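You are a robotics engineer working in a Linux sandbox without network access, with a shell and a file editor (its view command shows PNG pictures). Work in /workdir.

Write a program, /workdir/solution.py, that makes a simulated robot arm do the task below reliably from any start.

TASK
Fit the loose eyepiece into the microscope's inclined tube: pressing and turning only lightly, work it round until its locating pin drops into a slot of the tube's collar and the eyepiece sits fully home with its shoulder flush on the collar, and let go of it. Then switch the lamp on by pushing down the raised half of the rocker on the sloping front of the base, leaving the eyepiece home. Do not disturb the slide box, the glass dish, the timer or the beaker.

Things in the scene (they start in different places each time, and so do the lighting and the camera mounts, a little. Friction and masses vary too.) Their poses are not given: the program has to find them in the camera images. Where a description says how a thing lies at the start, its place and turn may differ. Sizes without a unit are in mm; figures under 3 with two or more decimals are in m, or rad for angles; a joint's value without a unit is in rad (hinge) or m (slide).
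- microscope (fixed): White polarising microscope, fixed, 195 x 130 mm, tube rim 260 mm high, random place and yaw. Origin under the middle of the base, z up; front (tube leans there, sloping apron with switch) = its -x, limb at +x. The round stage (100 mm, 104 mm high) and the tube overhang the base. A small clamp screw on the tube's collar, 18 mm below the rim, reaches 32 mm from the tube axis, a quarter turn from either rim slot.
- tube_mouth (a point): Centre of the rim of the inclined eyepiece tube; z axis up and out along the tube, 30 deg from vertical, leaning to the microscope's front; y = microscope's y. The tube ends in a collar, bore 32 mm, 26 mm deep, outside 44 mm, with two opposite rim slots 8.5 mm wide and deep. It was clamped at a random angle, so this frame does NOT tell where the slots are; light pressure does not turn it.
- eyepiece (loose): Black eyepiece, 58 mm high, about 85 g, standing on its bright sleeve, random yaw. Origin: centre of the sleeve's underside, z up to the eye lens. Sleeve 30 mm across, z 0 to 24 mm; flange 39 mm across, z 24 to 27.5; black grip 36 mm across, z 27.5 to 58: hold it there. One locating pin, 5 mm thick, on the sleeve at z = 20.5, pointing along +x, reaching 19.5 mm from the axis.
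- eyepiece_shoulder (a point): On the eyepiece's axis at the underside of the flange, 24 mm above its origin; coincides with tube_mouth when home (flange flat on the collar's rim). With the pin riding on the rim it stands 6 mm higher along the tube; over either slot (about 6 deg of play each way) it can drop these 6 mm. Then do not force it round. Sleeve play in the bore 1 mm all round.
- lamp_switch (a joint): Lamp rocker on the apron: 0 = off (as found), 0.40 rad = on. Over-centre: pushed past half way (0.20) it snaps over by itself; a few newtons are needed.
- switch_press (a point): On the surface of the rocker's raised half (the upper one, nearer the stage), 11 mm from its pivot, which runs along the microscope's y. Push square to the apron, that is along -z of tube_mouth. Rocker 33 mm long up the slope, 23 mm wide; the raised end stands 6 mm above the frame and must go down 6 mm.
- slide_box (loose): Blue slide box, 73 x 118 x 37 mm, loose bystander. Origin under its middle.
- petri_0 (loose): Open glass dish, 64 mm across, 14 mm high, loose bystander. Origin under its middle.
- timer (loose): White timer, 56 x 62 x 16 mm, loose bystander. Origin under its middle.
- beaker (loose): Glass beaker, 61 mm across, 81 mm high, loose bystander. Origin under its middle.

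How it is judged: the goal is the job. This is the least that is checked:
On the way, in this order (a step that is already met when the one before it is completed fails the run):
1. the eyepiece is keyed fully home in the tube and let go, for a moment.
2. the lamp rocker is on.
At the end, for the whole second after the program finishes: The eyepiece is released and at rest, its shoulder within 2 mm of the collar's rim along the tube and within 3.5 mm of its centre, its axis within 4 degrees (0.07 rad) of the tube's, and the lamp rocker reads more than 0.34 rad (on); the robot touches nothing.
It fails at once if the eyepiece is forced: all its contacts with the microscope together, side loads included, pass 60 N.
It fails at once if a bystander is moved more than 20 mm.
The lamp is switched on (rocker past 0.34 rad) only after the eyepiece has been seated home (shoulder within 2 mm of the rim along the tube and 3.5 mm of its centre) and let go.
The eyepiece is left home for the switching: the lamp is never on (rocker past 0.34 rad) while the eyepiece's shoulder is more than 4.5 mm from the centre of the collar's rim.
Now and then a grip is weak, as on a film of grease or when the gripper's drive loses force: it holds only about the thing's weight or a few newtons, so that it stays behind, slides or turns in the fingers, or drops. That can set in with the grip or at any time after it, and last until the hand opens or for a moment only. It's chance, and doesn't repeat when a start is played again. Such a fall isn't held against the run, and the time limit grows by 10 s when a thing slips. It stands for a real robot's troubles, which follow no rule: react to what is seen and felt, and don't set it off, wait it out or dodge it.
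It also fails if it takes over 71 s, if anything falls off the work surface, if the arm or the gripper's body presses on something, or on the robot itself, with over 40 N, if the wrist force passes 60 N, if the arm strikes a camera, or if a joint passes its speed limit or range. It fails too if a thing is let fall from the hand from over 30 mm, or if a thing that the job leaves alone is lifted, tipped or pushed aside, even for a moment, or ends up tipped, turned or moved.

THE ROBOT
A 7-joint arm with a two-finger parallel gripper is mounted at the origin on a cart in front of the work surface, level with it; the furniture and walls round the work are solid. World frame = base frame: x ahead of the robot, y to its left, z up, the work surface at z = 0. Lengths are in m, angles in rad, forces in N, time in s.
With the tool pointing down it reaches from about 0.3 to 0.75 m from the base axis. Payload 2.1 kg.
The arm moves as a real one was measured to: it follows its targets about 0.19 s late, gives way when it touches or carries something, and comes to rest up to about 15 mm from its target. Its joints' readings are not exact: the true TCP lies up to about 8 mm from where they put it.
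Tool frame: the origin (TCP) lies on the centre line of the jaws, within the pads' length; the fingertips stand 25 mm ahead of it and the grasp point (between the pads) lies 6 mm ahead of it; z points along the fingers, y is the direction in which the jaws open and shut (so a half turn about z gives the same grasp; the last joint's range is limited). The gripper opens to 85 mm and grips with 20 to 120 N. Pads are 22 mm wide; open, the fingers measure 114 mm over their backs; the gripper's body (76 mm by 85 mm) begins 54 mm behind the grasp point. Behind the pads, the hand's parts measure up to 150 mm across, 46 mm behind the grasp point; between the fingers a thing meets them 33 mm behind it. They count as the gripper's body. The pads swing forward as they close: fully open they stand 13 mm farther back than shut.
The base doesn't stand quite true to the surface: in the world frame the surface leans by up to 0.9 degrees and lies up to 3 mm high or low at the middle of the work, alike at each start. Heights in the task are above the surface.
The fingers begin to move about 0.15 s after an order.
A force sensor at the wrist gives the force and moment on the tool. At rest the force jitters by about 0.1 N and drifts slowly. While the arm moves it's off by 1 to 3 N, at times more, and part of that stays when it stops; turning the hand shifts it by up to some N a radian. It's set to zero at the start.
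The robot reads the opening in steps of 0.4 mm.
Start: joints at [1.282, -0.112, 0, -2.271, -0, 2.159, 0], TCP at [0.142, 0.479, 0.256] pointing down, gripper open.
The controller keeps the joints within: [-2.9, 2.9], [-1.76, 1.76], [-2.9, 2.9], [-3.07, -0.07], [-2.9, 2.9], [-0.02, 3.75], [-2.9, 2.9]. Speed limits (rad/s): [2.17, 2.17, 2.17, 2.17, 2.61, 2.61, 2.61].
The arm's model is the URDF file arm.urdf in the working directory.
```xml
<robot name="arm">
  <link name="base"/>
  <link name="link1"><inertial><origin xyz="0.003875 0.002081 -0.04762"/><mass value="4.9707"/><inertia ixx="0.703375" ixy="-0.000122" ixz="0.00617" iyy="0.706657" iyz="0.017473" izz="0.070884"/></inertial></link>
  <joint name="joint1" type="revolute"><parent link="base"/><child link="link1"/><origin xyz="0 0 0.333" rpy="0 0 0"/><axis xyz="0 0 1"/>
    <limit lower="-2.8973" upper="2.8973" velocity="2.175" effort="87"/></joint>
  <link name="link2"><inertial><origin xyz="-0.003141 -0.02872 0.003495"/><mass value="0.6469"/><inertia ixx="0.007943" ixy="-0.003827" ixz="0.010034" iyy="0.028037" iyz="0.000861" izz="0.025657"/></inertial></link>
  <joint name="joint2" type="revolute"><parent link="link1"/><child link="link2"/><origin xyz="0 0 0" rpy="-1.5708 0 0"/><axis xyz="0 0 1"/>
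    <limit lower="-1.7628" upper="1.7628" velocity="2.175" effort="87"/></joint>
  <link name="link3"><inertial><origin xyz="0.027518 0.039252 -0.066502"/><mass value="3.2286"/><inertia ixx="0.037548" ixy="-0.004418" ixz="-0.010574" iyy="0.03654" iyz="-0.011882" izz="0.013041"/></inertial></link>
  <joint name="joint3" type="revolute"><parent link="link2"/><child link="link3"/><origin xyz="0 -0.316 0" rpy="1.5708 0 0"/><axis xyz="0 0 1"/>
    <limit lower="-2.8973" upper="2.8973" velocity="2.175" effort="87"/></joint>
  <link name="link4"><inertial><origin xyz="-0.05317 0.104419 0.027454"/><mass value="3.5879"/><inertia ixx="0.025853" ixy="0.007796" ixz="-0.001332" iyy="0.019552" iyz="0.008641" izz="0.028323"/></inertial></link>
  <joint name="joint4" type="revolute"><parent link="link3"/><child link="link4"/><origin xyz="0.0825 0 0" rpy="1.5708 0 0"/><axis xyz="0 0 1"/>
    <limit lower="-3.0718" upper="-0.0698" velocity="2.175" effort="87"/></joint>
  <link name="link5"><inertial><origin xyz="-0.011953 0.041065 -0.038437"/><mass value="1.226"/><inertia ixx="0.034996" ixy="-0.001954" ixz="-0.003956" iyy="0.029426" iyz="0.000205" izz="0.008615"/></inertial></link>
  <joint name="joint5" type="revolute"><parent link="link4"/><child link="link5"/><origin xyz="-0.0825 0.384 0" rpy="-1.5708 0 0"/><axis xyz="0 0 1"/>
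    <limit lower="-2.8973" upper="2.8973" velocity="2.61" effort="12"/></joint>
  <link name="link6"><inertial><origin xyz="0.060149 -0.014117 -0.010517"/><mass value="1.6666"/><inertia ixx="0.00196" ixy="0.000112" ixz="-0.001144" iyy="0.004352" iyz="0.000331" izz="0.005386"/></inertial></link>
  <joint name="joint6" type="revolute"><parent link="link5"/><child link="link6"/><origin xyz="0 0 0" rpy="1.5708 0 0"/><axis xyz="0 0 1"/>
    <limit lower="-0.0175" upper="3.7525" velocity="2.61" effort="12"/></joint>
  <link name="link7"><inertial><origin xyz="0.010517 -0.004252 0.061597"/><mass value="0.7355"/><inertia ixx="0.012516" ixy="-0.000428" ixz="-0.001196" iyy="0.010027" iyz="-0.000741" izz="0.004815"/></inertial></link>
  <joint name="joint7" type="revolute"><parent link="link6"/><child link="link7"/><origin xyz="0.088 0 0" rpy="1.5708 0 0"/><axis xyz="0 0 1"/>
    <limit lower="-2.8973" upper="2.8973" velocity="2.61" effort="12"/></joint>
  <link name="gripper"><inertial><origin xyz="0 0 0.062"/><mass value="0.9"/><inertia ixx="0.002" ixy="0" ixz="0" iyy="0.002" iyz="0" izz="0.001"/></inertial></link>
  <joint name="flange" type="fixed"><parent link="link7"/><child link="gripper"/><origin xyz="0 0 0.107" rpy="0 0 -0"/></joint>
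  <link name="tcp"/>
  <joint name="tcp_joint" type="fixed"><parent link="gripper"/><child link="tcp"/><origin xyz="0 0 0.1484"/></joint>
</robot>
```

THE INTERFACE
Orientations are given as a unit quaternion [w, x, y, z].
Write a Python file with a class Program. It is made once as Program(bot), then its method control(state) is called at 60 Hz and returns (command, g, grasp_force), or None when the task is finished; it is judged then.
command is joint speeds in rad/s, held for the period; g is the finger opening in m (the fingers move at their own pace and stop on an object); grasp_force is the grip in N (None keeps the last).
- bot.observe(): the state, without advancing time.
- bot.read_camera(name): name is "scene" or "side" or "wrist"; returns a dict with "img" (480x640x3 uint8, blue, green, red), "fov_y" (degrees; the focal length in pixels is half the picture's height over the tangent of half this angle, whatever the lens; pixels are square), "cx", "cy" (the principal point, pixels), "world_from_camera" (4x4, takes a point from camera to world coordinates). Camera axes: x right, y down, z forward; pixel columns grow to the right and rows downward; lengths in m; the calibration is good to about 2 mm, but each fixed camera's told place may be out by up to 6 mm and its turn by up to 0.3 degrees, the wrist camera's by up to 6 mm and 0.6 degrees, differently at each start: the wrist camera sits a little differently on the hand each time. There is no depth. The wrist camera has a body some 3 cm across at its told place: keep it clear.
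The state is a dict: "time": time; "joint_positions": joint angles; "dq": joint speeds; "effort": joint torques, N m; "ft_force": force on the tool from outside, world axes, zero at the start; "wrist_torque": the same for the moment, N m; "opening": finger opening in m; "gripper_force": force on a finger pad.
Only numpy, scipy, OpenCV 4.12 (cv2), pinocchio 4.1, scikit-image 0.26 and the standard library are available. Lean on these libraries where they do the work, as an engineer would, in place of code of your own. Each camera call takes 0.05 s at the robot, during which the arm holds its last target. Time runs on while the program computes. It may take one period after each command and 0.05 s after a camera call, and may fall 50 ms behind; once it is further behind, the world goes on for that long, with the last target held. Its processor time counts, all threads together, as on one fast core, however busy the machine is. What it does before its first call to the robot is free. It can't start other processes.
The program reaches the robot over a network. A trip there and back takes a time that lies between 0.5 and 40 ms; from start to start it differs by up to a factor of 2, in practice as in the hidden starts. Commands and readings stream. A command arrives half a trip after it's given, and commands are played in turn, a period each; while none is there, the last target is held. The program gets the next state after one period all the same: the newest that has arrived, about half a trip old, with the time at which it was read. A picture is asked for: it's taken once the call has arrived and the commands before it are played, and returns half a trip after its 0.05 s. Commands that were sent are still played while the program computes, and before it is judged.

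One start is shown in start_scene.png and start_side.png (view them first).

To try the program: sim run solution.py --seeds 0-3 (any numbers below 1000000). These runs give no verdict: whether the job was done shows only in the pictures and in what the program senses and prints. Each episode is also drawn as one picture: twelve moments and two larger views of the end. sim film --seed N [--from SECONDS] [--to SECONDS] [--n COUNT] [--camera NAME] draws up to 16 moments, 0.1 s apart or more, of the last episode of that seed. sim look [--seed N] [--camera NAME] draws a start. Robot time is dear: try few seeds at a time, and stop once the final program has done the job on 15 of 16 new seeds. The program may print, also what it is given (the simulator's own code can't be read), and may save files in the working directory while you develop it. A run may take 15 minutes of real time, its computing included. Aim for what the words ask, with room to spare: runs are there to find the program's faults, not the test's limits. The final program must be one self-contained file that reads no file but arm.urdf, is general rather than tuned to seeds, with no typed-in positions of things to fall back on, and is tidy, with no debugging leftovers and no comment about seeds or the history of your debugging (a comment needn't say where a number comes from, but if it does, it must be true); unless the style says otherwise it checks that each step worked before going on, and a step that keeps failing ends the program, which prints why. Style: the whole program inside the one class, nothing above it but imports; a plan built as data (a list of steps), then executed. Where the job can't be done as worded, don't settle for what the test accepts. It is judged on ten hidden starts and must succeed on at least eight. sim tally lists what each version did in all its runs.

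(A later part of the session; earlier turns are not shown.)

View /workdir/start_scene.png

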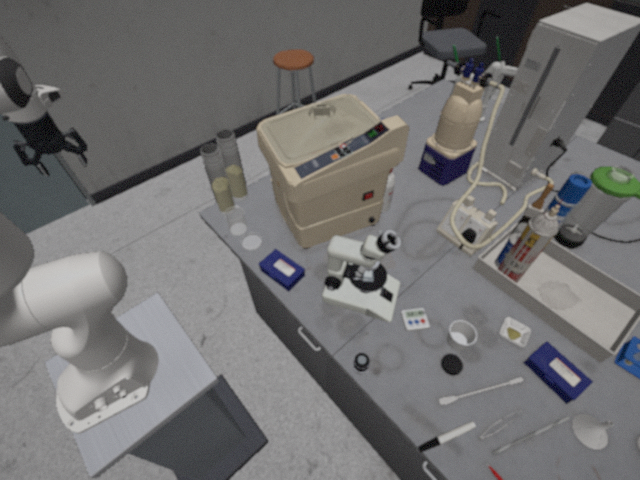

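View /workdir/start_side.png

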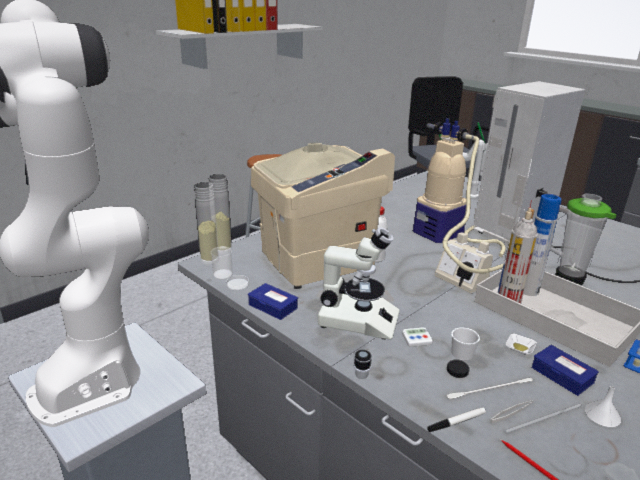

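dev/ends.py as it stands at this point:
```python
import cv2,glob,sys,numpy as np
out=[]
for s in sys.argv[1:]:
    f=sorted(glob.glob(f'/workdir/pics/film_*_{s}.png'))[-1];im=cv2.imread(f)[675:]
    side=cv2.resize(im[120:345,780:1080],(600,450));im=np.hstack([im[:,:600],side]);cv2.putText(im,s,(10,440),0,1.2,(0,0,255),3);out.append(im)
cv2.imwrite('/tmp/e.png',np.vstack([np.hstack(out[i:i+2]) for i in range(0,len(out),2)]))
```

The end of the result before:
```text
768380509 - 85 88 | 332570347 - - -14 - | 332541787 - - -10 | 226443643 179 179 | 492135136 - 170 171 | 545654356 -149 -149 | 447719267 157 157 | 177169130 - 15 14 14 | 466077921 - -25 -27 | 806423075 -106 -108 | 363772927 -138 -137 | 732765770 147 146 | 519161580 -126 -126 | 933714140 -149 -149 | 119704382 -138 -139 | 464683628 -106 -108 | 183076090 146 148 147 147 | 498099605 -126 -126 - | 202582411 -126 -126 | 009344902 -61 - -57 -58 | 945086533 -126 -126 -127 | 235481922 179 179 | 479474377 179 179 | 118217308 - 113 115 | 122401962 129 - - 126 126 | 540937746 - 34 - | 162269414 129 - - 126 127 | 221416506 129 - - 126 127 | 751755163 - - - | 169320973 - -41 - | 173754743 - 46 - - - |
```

```bash
cd /workdir; awk 'length>110' solution.py; md5sum solution.py; cat > dev/f.sh <<'E'
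#!/bin/bash
cd /workdir; sim run solution.py --seeds $1 | tee -a dev/final.txt | grep -v -e 'camera: done' -e 'microscope: done' -e 'tube: done' -e 'eyepiece: done' -e printed -e drawn
E
chmod +x dev/f.sh; rm -f dev/final.txt; dev/f.sh 300-303; dev/f.sh 304-307; python3 dev/ends.py 300 301 302 303 304 305 306 307
```

View /tmp/e.png

```text
427da7948f439733d75b9ce3de717a80  solution.py
seed 300: ran (23.72 s, 0.35 s of it while the program computed)
  peaks (forces smoothed over 0.04 s; joint_speed as a share of its limit): {'wrist_N': 7.52, 'joint_speed': 0.7}
      5.0 s  find the pin: done
      8.5 s  pick it up: done
     13.5 s  slide it in: done
     13.5 s  work it home: done
     15.0 s  let go: done
     22.4 s  switch the lamp on: done
seed 301: ran (25.04 s, 0.43 s of it while the program computed)
  peaks (forces smoothed over 0.04 s; joint_speed as a share of its limit): {'wrist_N': 7.29, 'joint_speed': 0.63}
      4.4 s  find the pin: done
      8.6 s  pick it up: done
     14.6 s  slide it in: done
     14.6 s  work it home: done
     16.1 s  let go: done
     23.7 s  switch the lamp on: done
seed 302: ran (24.25 s, 0.31 s of it while the program computed)
  peaks (forces smoothed over 0.04 s; joint_speed as a share of its limit): {'wrist_N': 7.49, 'joint_speed': 0.72}
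      4.2 s  find the pin: done
      7.6 s  pick it up: done
     14.0 s  slide it in: done
     14.0 s  work it home: done
     15.5 s  let go: done
     22.9 s  switch the lamp on: done
seed 303: ran (22.07 s, 0.36 s of it while the program computed)
  peaks (forces smoothed over 0.04 s; joint_speed as a share of its limit): {'wrist_N': 7.8, 'joint_speed': 0.71}
      4.3 s  find the pin: done
      7.8 s  pick it up: done
     12.8 s  slide it in: done
     12.8 s  work it home: done
     14.3 s  let go: done
     20.8 s  switch the lamp on: done
4 run
seed 304: ran (29.1 s, 0.53 s of it while the program computed)
  peaks (forces smoothed over 0.04 s; joint_speed as a share of its limit): {'wrist_N': 7.08, 'joint_speed': 0.72}
      9.2 s  find the pin: done
     13.4 s  pick it up: done
     19.3 s  slide it in: done
     19.3 s  work it home: done
     20.8 s  let go: done
     27.8 s  switch the lamp on: done
seed 305: ran (23.13 s, 0.43 s of it while the program computed)
  peaks (forces smoothed over 0.04 s; joint_speed as a share of its limit): {'wrist_N': 7.27, 'joint_speed': 0.62}
      4.3 s  find the pin: done
      8.1 s  pick it up: done
     14.1 s  slide it in: done
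     14.1 s  work it home: done
     15.6 s  let go: done
     21.8 s  switch the lamp on: done
seed 306: ran (23.02 s, 0.35 s of it while the program computed)
  peaks (forces smoothed over 0.04 s; joint_speed as a share of its limit): {'wrist_N': 7.69, 'joint_speed': 0.63}
      4.3 s  find the pin: done
      8.4 s  pick it up: done
     13.8 s  slide it in: done
     13.8 s  work it home: done
     15.2 s  let go: done
     21.7 s  switch the lamp on: done
seed 307: ran (23.64 s, 0.42 s of it while the program computed)
  peaks (forces smoothed over 0.04 s; joint_speed as a share of its limit): {'wrist_N': 7.1, 'joint_speed': 0.66}
      4.3 s  find the pin: done
      8.6 s  pick it up: done
     14.1 s  slide it in: done
     14.1 s  work it home: done
     15.6 s  let go: done
     22.3 s  switch the lamp on: done
4 run
```

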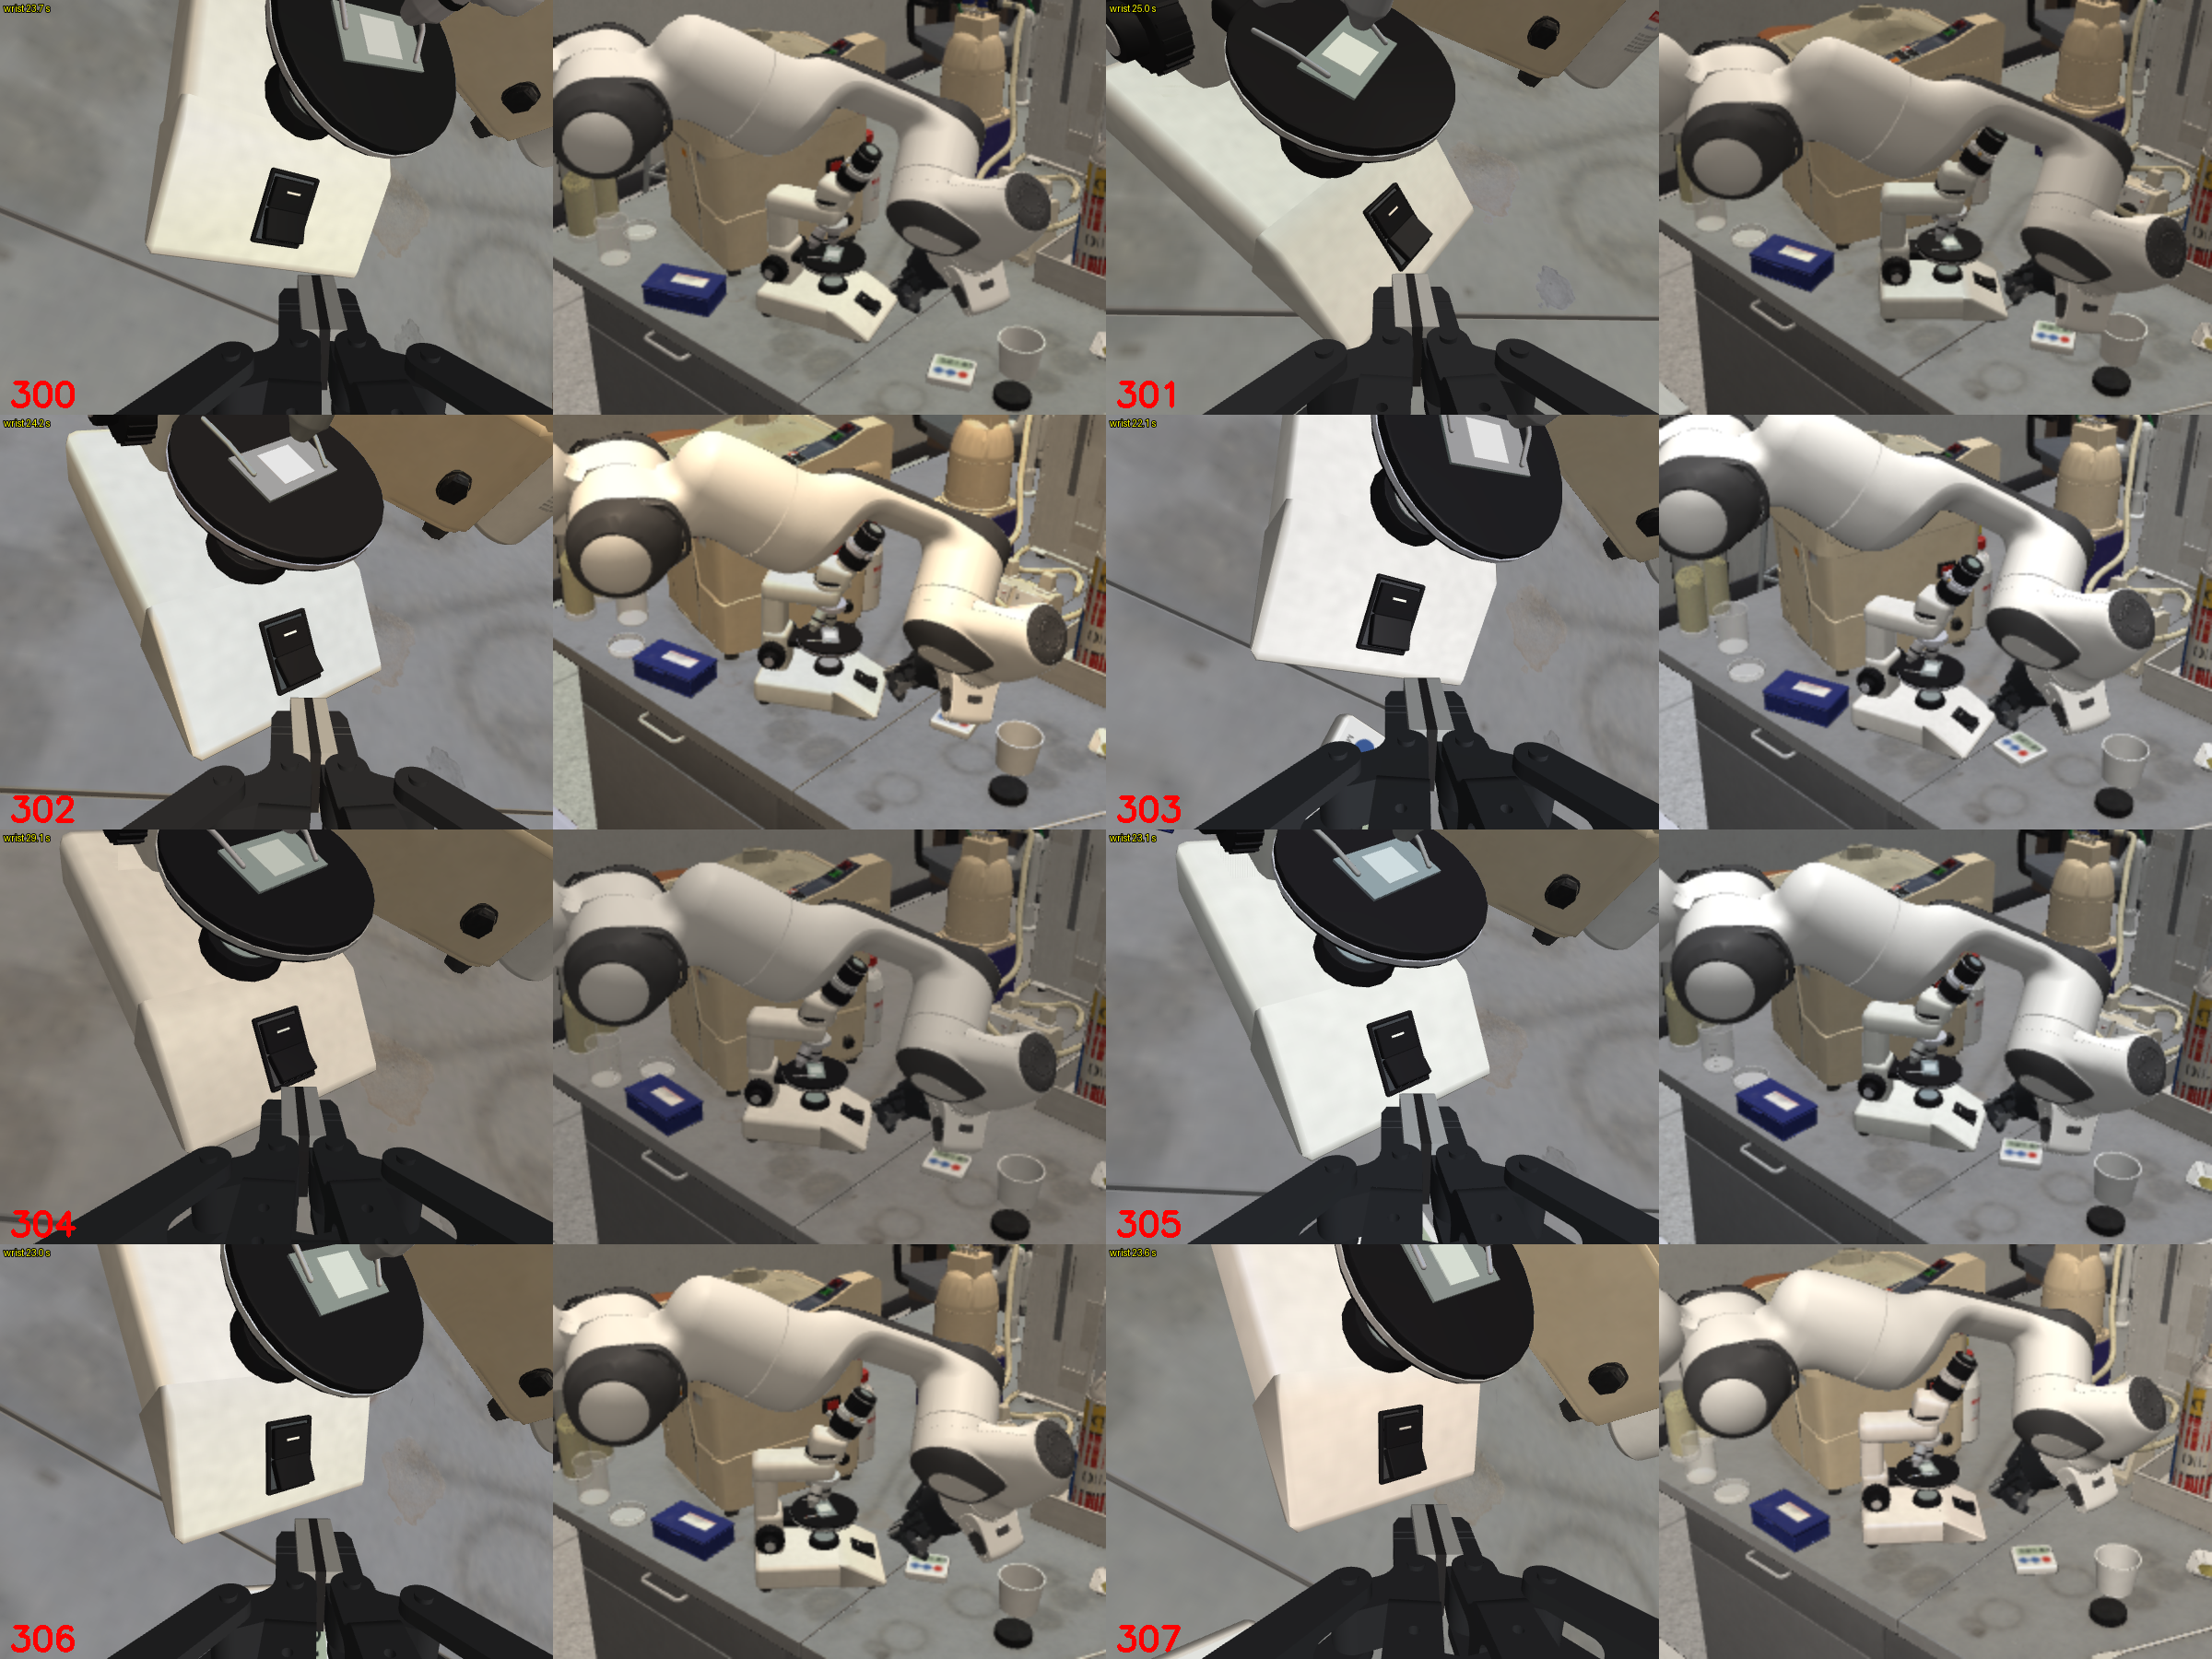

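```bash
cd /workdir; dev/f.sh 308-311; dev/f.sh 312-315; python3 dev/ends.py 308 309 310 311 312 313 314 315
```

View /tmp/e.png

```text
seed 308: ran (24.18 s, 0.38 s of it while the program computed)
  peaks (forces smoothed over 0.04 s; joint_speed as a share of its limit): {'wrist_N': 7.36, 'joint_speed': 0.71}
      4.3 s  find the pin: done
      9.4 s  pick it up: done
     15.1 s  slide it in: done
     15.1 s  work it home: done
     16.6 s  let go: done
     22.9 s  switch the lamp on: done
seed 309: ran (32.8 s, 0.48 s of it while the program computed)
  peaks (forces smoothed over 0.04 s; joint_speed as a share of its limit): {'wrist_N': 7.68, 'joint_speed': 0.72}
      9.2 s  find the pin: done
     16.6 s  pick it up: done
     23.5 s  slide it in: done
     23.5 s  work it home: done
     25.0 s  let go: done
     31.5 s  switch the lamp on: done
seed 310: ran (30.9 s, 0.57 s of it while the program computed)
  peaks (forces smoothed over 0.04 s; joint_speed as a share of its limit): {'wrist_N': 7.38, 'joint_speed': 0.72}
      8.1 s  find the pin: done
     13.4 s  pick it up: it slipped out of the fingers
     16.9 s  pick it up: done
     22.2 s  slide it in: done
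     22.2 s  work it home: done
     23.7 s  let go: done
     29.6 s  switch the lamp on: done
seed 311: ran (28.82 s, 0.35 s of it while the program computed)
  peaks (forces smoothed over 0.04 s; joint_speed as a share of its limit): {'wrist_N': 7.98, 'joint_speed': 0.72}
      8.0 s  find the pin: done
     13.2 s  pick it up: done
     19.0 s  slide it in: done
     19.0 s  work it home: done
     20.4 s  let go: done
     27.5 s  switch the lamp on: done
4 run
seed 312: ran (30.88 s, 0.73 s of it while the program computed)
  peaks (forces smoothed over 0.04 s; joint_speed as a share of its limit): {'wrist_N': 9.19, 'joint_speed': 0.72}
     13.2 s  find the pin: done
     17.1 s  pick it up: done
     21.9 s  slide it in: done
     21.9 s  work it home: done
     23.4 s  let go: done
     29.6 s  switch the lamp on: done
seed 313: ran (28.72 s, 0.46 s of it while the program computed)
  peaks (forces smoothed over 0.04 s; joint_speed as a share of its limit): {'wrist_N': 7.69, 'joint_speed': 0.72}
      8.9 s  find the pin: done
     14.0 s  pick it up: done
     19.7 s  slide it in: done
     19.7 s  work it home: done
     21.1 s  let go: done
     27.4 s  switch the lamp on: done
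seed 314: ran (23.03 s, 0.45 s of it while the program computed)
  peaks (forces smoothed over 0.04 s; joint_speed as a share of its limit): {'wrist_N': 8.44, 'joint_speed': 0.64}
      4.2 s  find the pin: done
      8.4 s  pick it up: done
     13.6 s  slide it in: done
     13.6 s  work it home: done
     15.1 s  let go: done
     21.7 s  switch the lamp on: done
seed 315: ran (26.83 s, 0.38 s of it while the program computed)
  peaks (forces smoothed over 0.04 s; joint_speed as a share of its limit): {'wrist_N': 8.34, 'joint_speed': 0.72}
      7.5 s  find the pin: done
     11.8 s  pick it up: done
     17.4 s  slide it in: done
     17.4 s  work it home: done
     18.9 s  let go: done
     25.5 s  switch the lamp on: done
4 run
```

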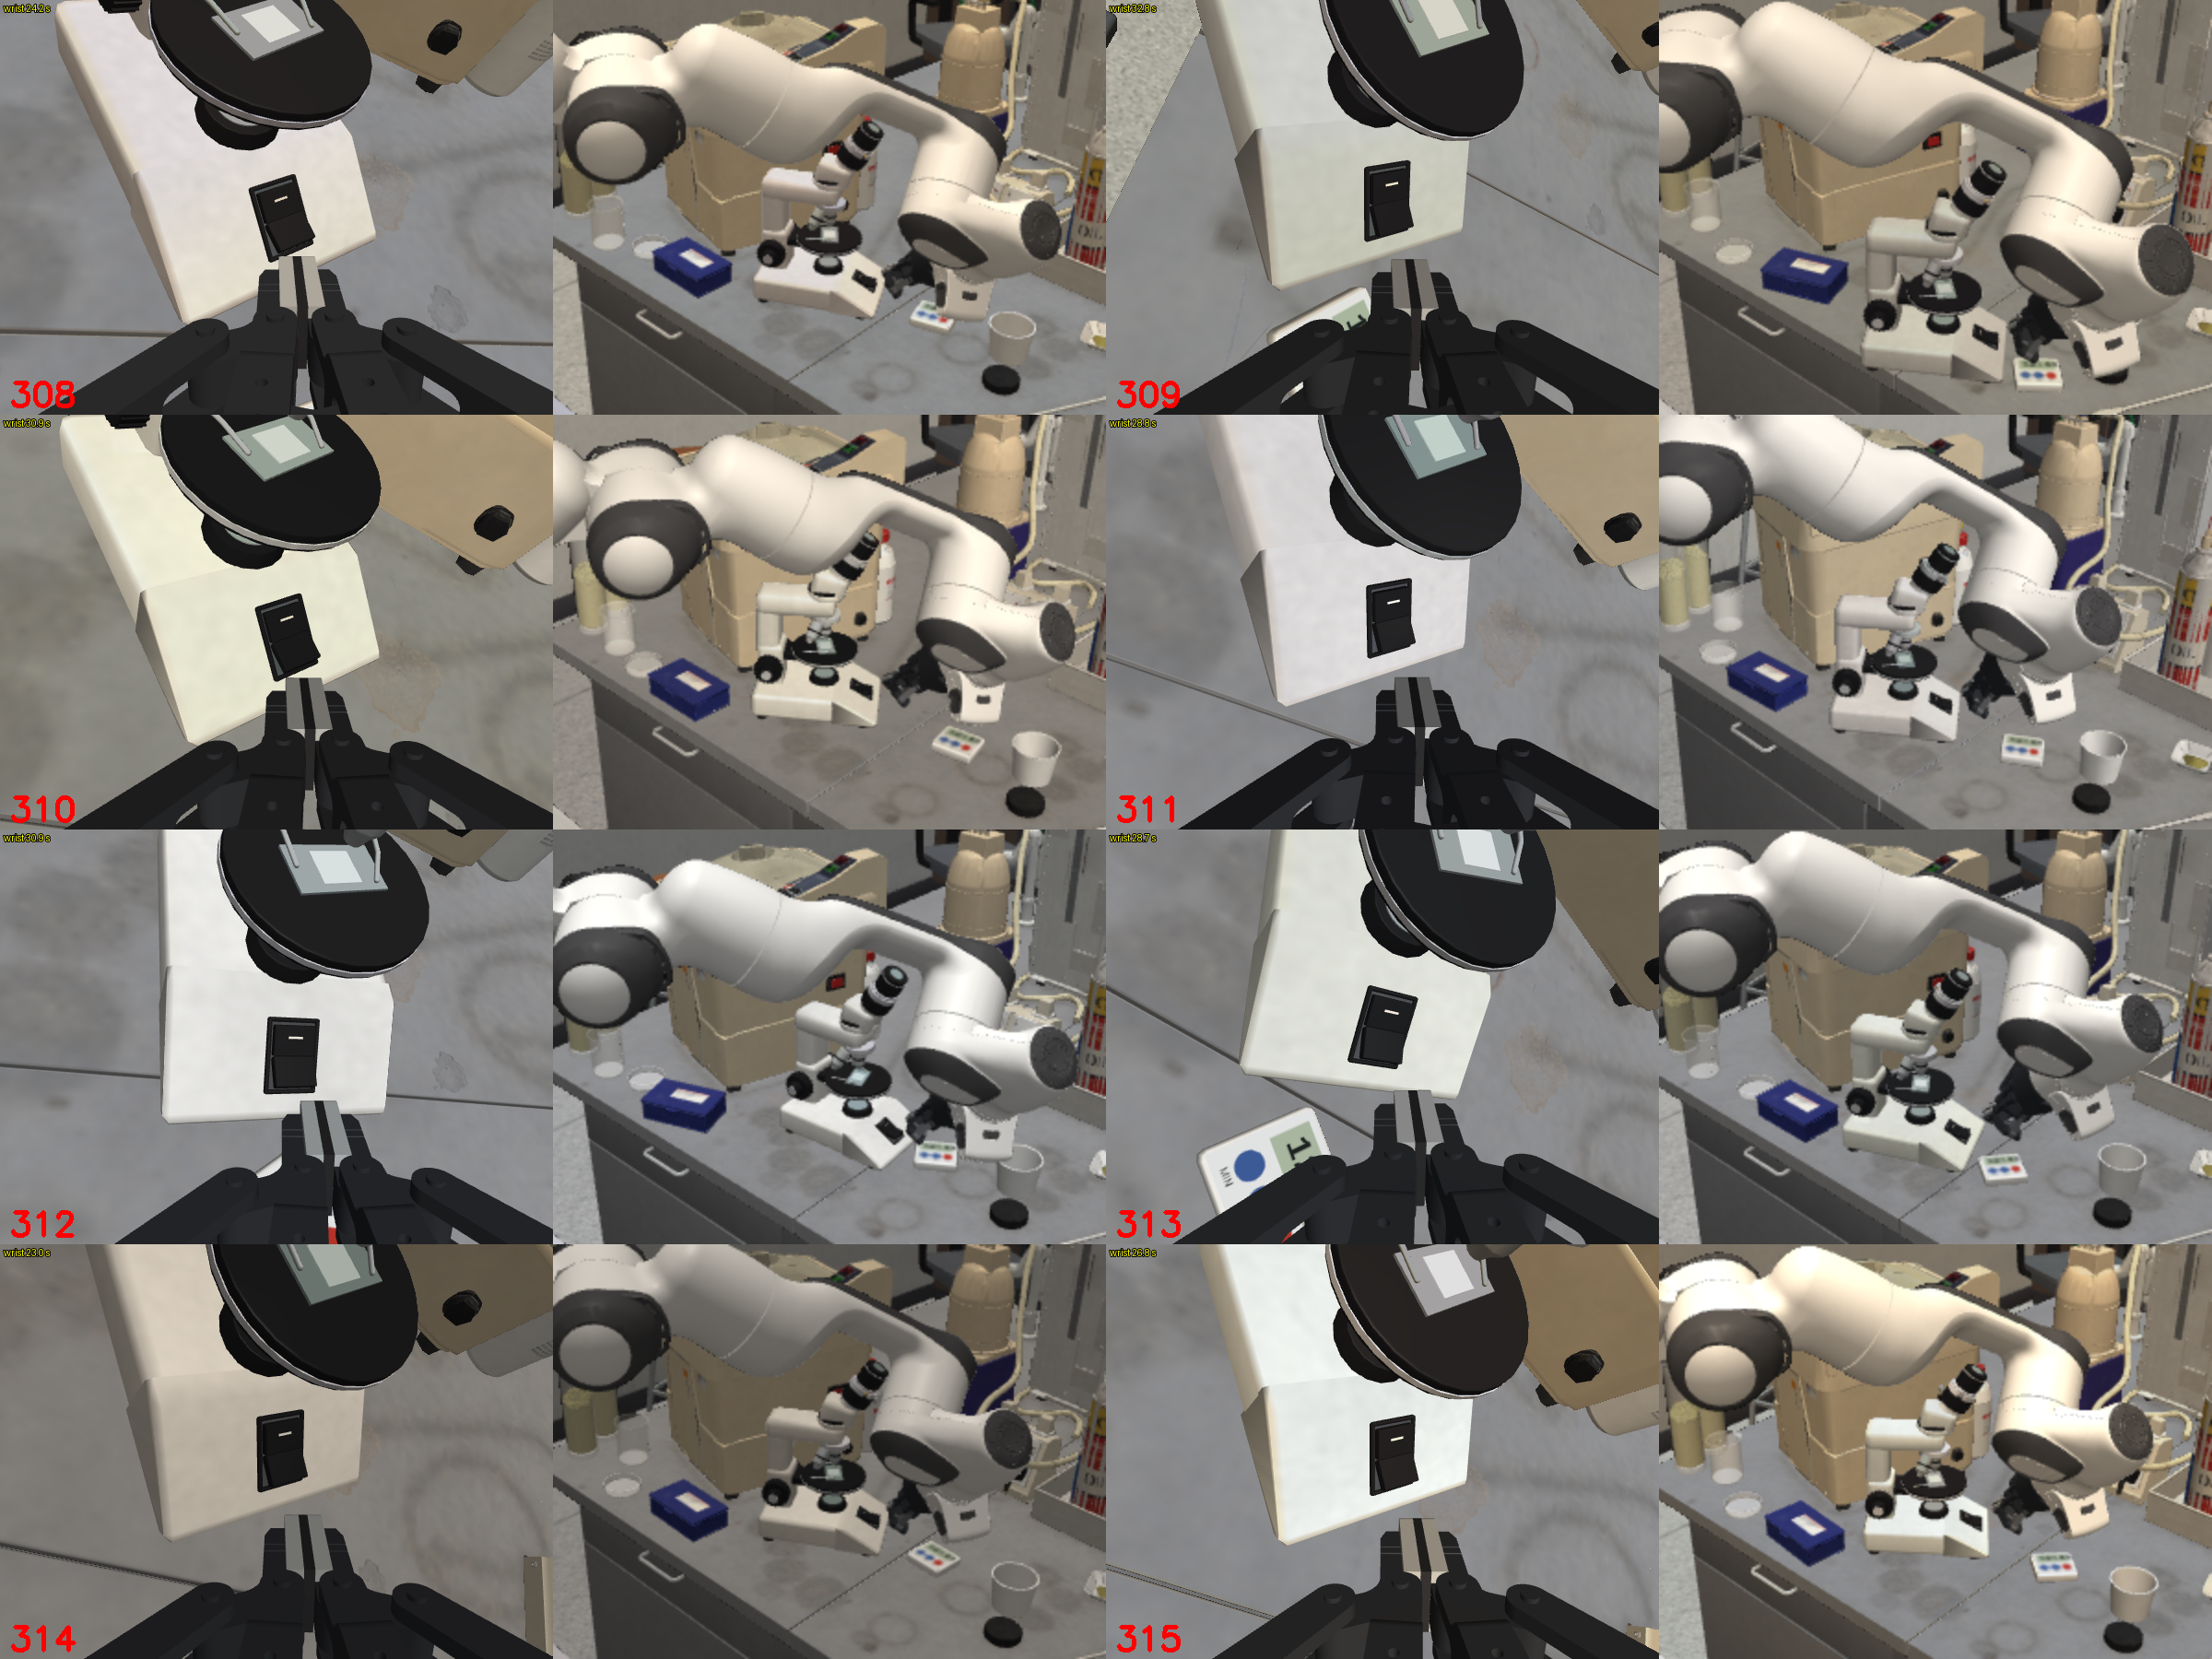

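```bash
cd /workdir; md5sum solution.py; grep -v -e ': done' -e printed -e drawn -e peaks -e ': ran' dev/final.txt; sim tally | tail -8; for s in $(seq 300 315); do sim film --seed $s --n 2 --camera side | cut -d' ' -f2; done > /tmp/parts.txt; python3 - <<'E'
import cv2,numpy as np
out=[]
for f in open('/tmp/parts.txt').read().split():
    im=cv2.imread(f);h,w=im.shape[:2]
    if not out: print(im.shape)
    tw=h*4//3;a,b=im[:,:tw],im[:,tw:2*tw]
    g=[cv2.cvtColor(x,cv2.COLOR_BGR2GRAY) for x in(a,b)];o=np.dstack([g[1],g[1],g[0]])
    o=o[int(.42*h):int(.85*h),int(.27*tw):int(.8*tw)];out.append(cv2.resize(o,(480,292),interpolation=cv2.INTER_CUBIC))
cv2.imwrite('/tmp/e.png',np.vstack([np.hstack(out[i:i+4]) for i in range(0,16,4)]))
E
sim film --seed 310 --from 11 --to 14 --n 8 --camera wrist
```

View /tmp/e.png

```text
427da7948f439733d75b9ce3de717a80  solution.py
4 run
4 run
     13.4 s  pick it up: it slipped out of the fingers
4 run
4 run
version 19, dev/run.py: 1 runs, on seeds 19; peak wrist force 8 N, highest fall 0 mm, largest shift of a thing to be left alone 0 mm
version 20, dev/run.py: 1 runs, on seeds 18; peak wrist force 5 N, highest fall 0 mm, largest shift of a thing to be left alone 0 mm
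version 21, dev/run.py: 1 runs, on seeds 18; peak wrist force 7 N, highest fall 0 mm, largest shift of a thing to be left alone 0 mm
version 22, solution.py: 10 runs, on seeds 100-109; peak wrist force 12 N, highest fall 0 mm, largest shift of a thing to be left alone 0 mm
version 23, dev/run.py: 1 runs, on seeds 104; peak wrist force 12 N, highest fall 0 mm, largest shift of a thing to be left alone 0 mm
version 24, solution.py: 7 runs, on seeds 104,200-205; peak wrist force 9 N, highest fall 0 mm, largest shift of a thing to be left alone 0 mm
version 25, dev/run.py: 2 runs, on seeds 200,205; peak wrist force 8 N, highest fall 0 mm, largest shift of a thing to be left alone 0 mm
version 26, solution.py as it stands: 16 runs, on seeds 300-315; peak wrist force 9 N, highest fall 0 mm, largest shift of a thing to be left alone 0 mm
(450, 1200, 3)
picture: /workdir/pics/part_23_310.png
```

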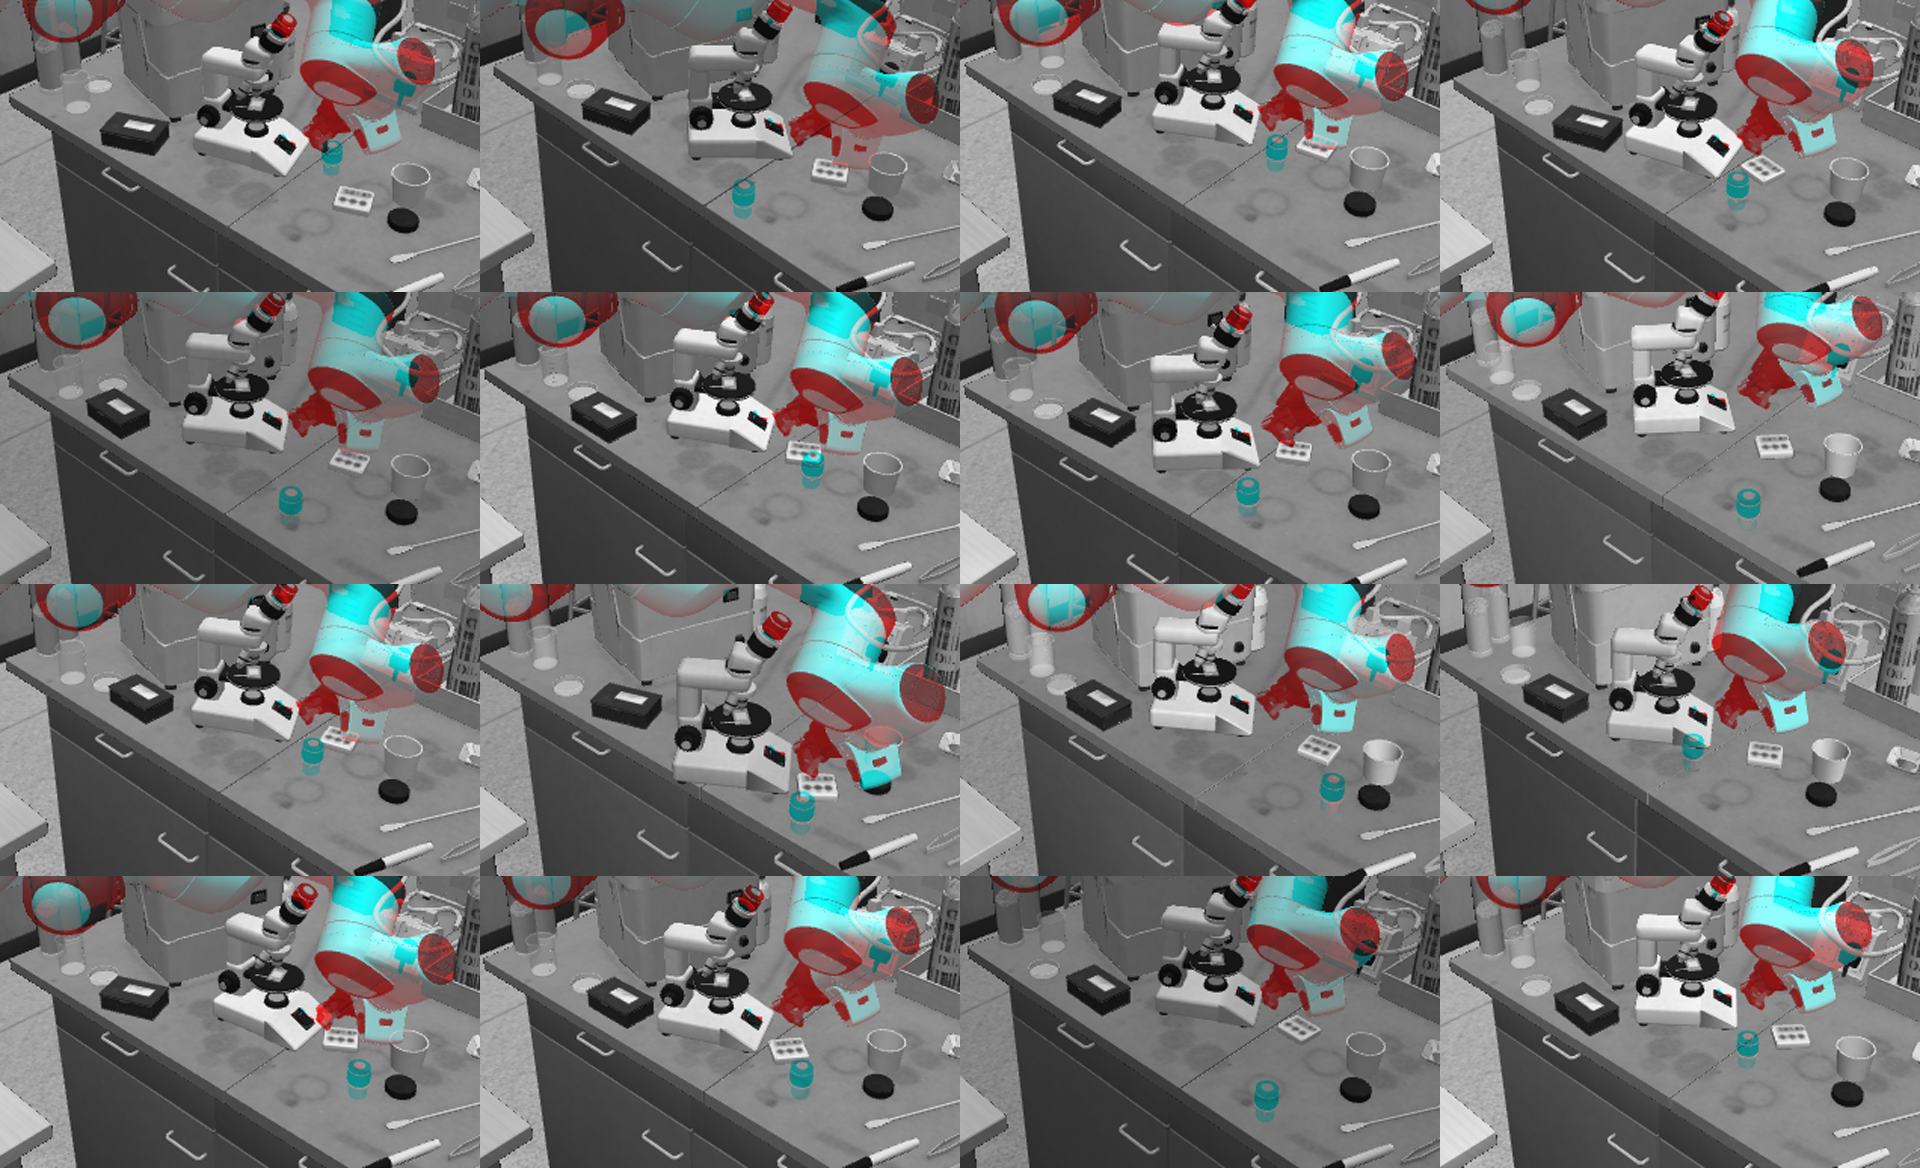

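```bash
cd /workdir; sim tally | cut -c1-190; grep -n -E 'open\(|pickle|imwrite|print\(' solution.py; sed -n 1,24p solution.py
```

View /workdir/pics/part_23_310.png

```text
versions 1-14: 39 runs
version 15, dev/run.py: 1 runs, on seeds 12; peak wrist force 7 N, highest fall 2 mm, largest shift of a thing to be left alone 0 mm
version 16, dev/run.py: 1 runs, on seeds 4; peak wrist force 4 N, highest fall 104 mm, largest shift of a thing to be left alone 0 mm
version 17, dev/run.py: 2 runs, on seeds 4,17; peak wrist force 7 N, highest fall 929 mm, largest shift of a thing to be left alone 0 mm
version 18, dev/run.py: 1 runs, on seeds 18; peak wrist force 8 N, highest fall 0 mm, largest shift of a thing to be left alone 0 mm
version 19, dev/run.py: 1 runs, on seeds 19; peak wrist force 8 N, highest fall 0 mm, largest shift of a thing to be left alone 0 mm
version 20, dev/run.py: 1 runs, on seeds 18; peak wrist force 5 N, highest fall 0 mm, largest shift of a thing to be left alone 0 mm
version 21, dev/run.py: 1 runs, on seeds 18; peak wrist force 7 N, highest fall 0 mm, largest shift of a thing to be left alone 0 mm
version 22, solution.py: 10 runs, on seeds 100-109; peak wrist force 12 N, highest fall 0 mm, largest shift of a thing to be left alone 0 mm
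version 23, dev/run.py: 1 runs, on seeds 104; peak wrist force 12 N, highest fall 0 mm, largest shift of a thing to be left alone 0 mm
version 24, solution.py: 7 runs, on seeds 104,200-205; peak wrist force 9 N, highest fall 0 mm, largest shift of a thing to be left alone 0 mm
version 25, dev/run.py: 2 runs, on seeds 200,205; peak wrist force 8 N, highest fall 0 mm, largest shift of a thing to be left alone 0 mm
version 26, solution.py as it stands: 16 runs, on seeds 300-315; peak wrist force 9 N, highest fall 0 mm, largest shift of a thing to be left alone 0 mm
136:            print(f"{self.state['time']:5.1f} s  {step.name}: {trouble or 'done'}")
142:                print(f"Giving up, cannot {step.name}: {trouble}")
from collections import deque
from types import SimpleNamespace

import cv2
import numpy as np
import pinocchio as pin
from scipy import ndimage
from scipy.optimize import least_squares
from scipy.spatial.transform import Rotation


class Program:
    """Keys the eyepiece into the microscope's tube, then switches the lamp on.

    The tube may lean away from the robot, where a hand in line with it cannot reach, so the
    eyepiece is held aslant. The wrist camera finds the pin and the slots first, and the side to
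    grip from is chosen so that the arm can turn the pin over a slot.

    Frames are 4x4 matrices. `mouth` is the tube_mouth frame. An eyepiece frame has its origin
    under the sleeve and z along the axis. Shapes are written in mm, everything else in SI units.
    Steps are generators that yield once a period and return None, or the reason they failed.
    """

    DT = 1 / 60
```

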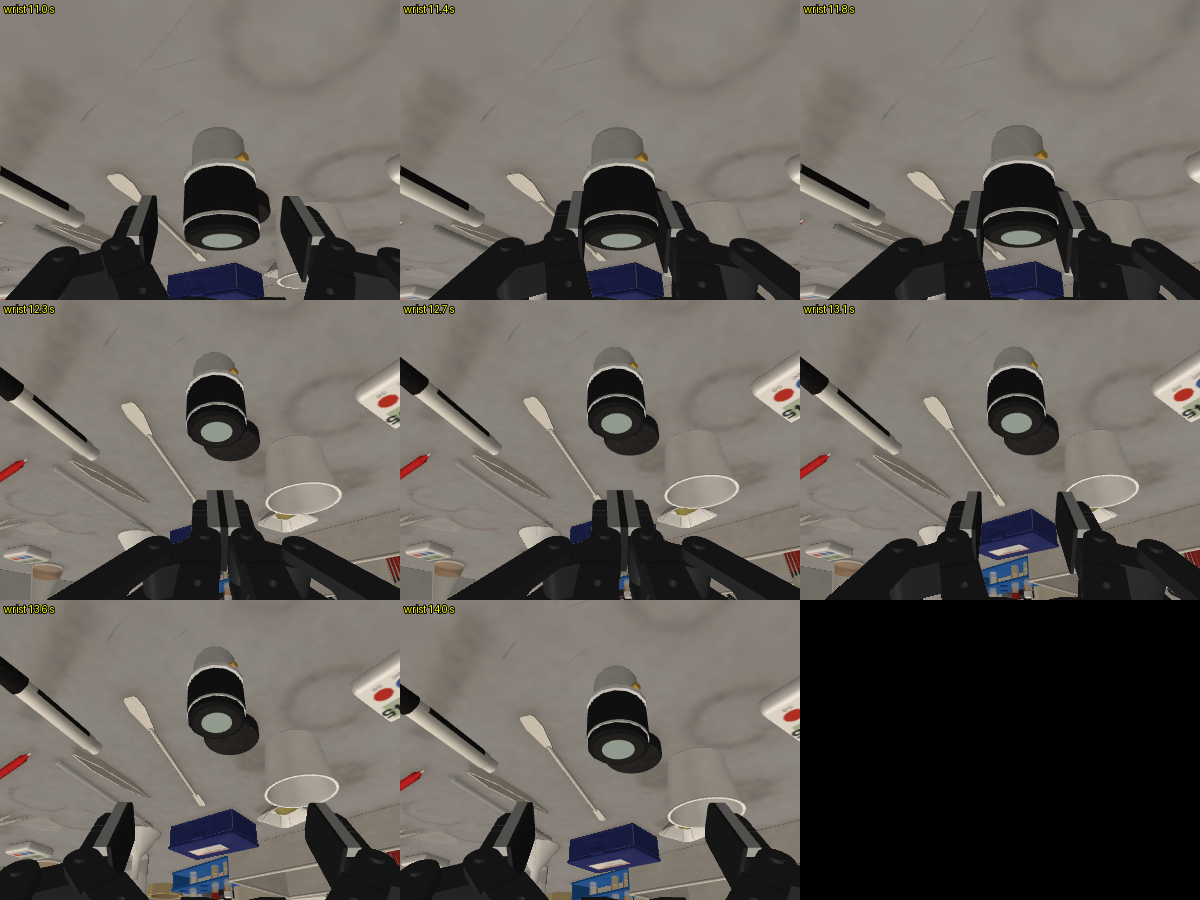

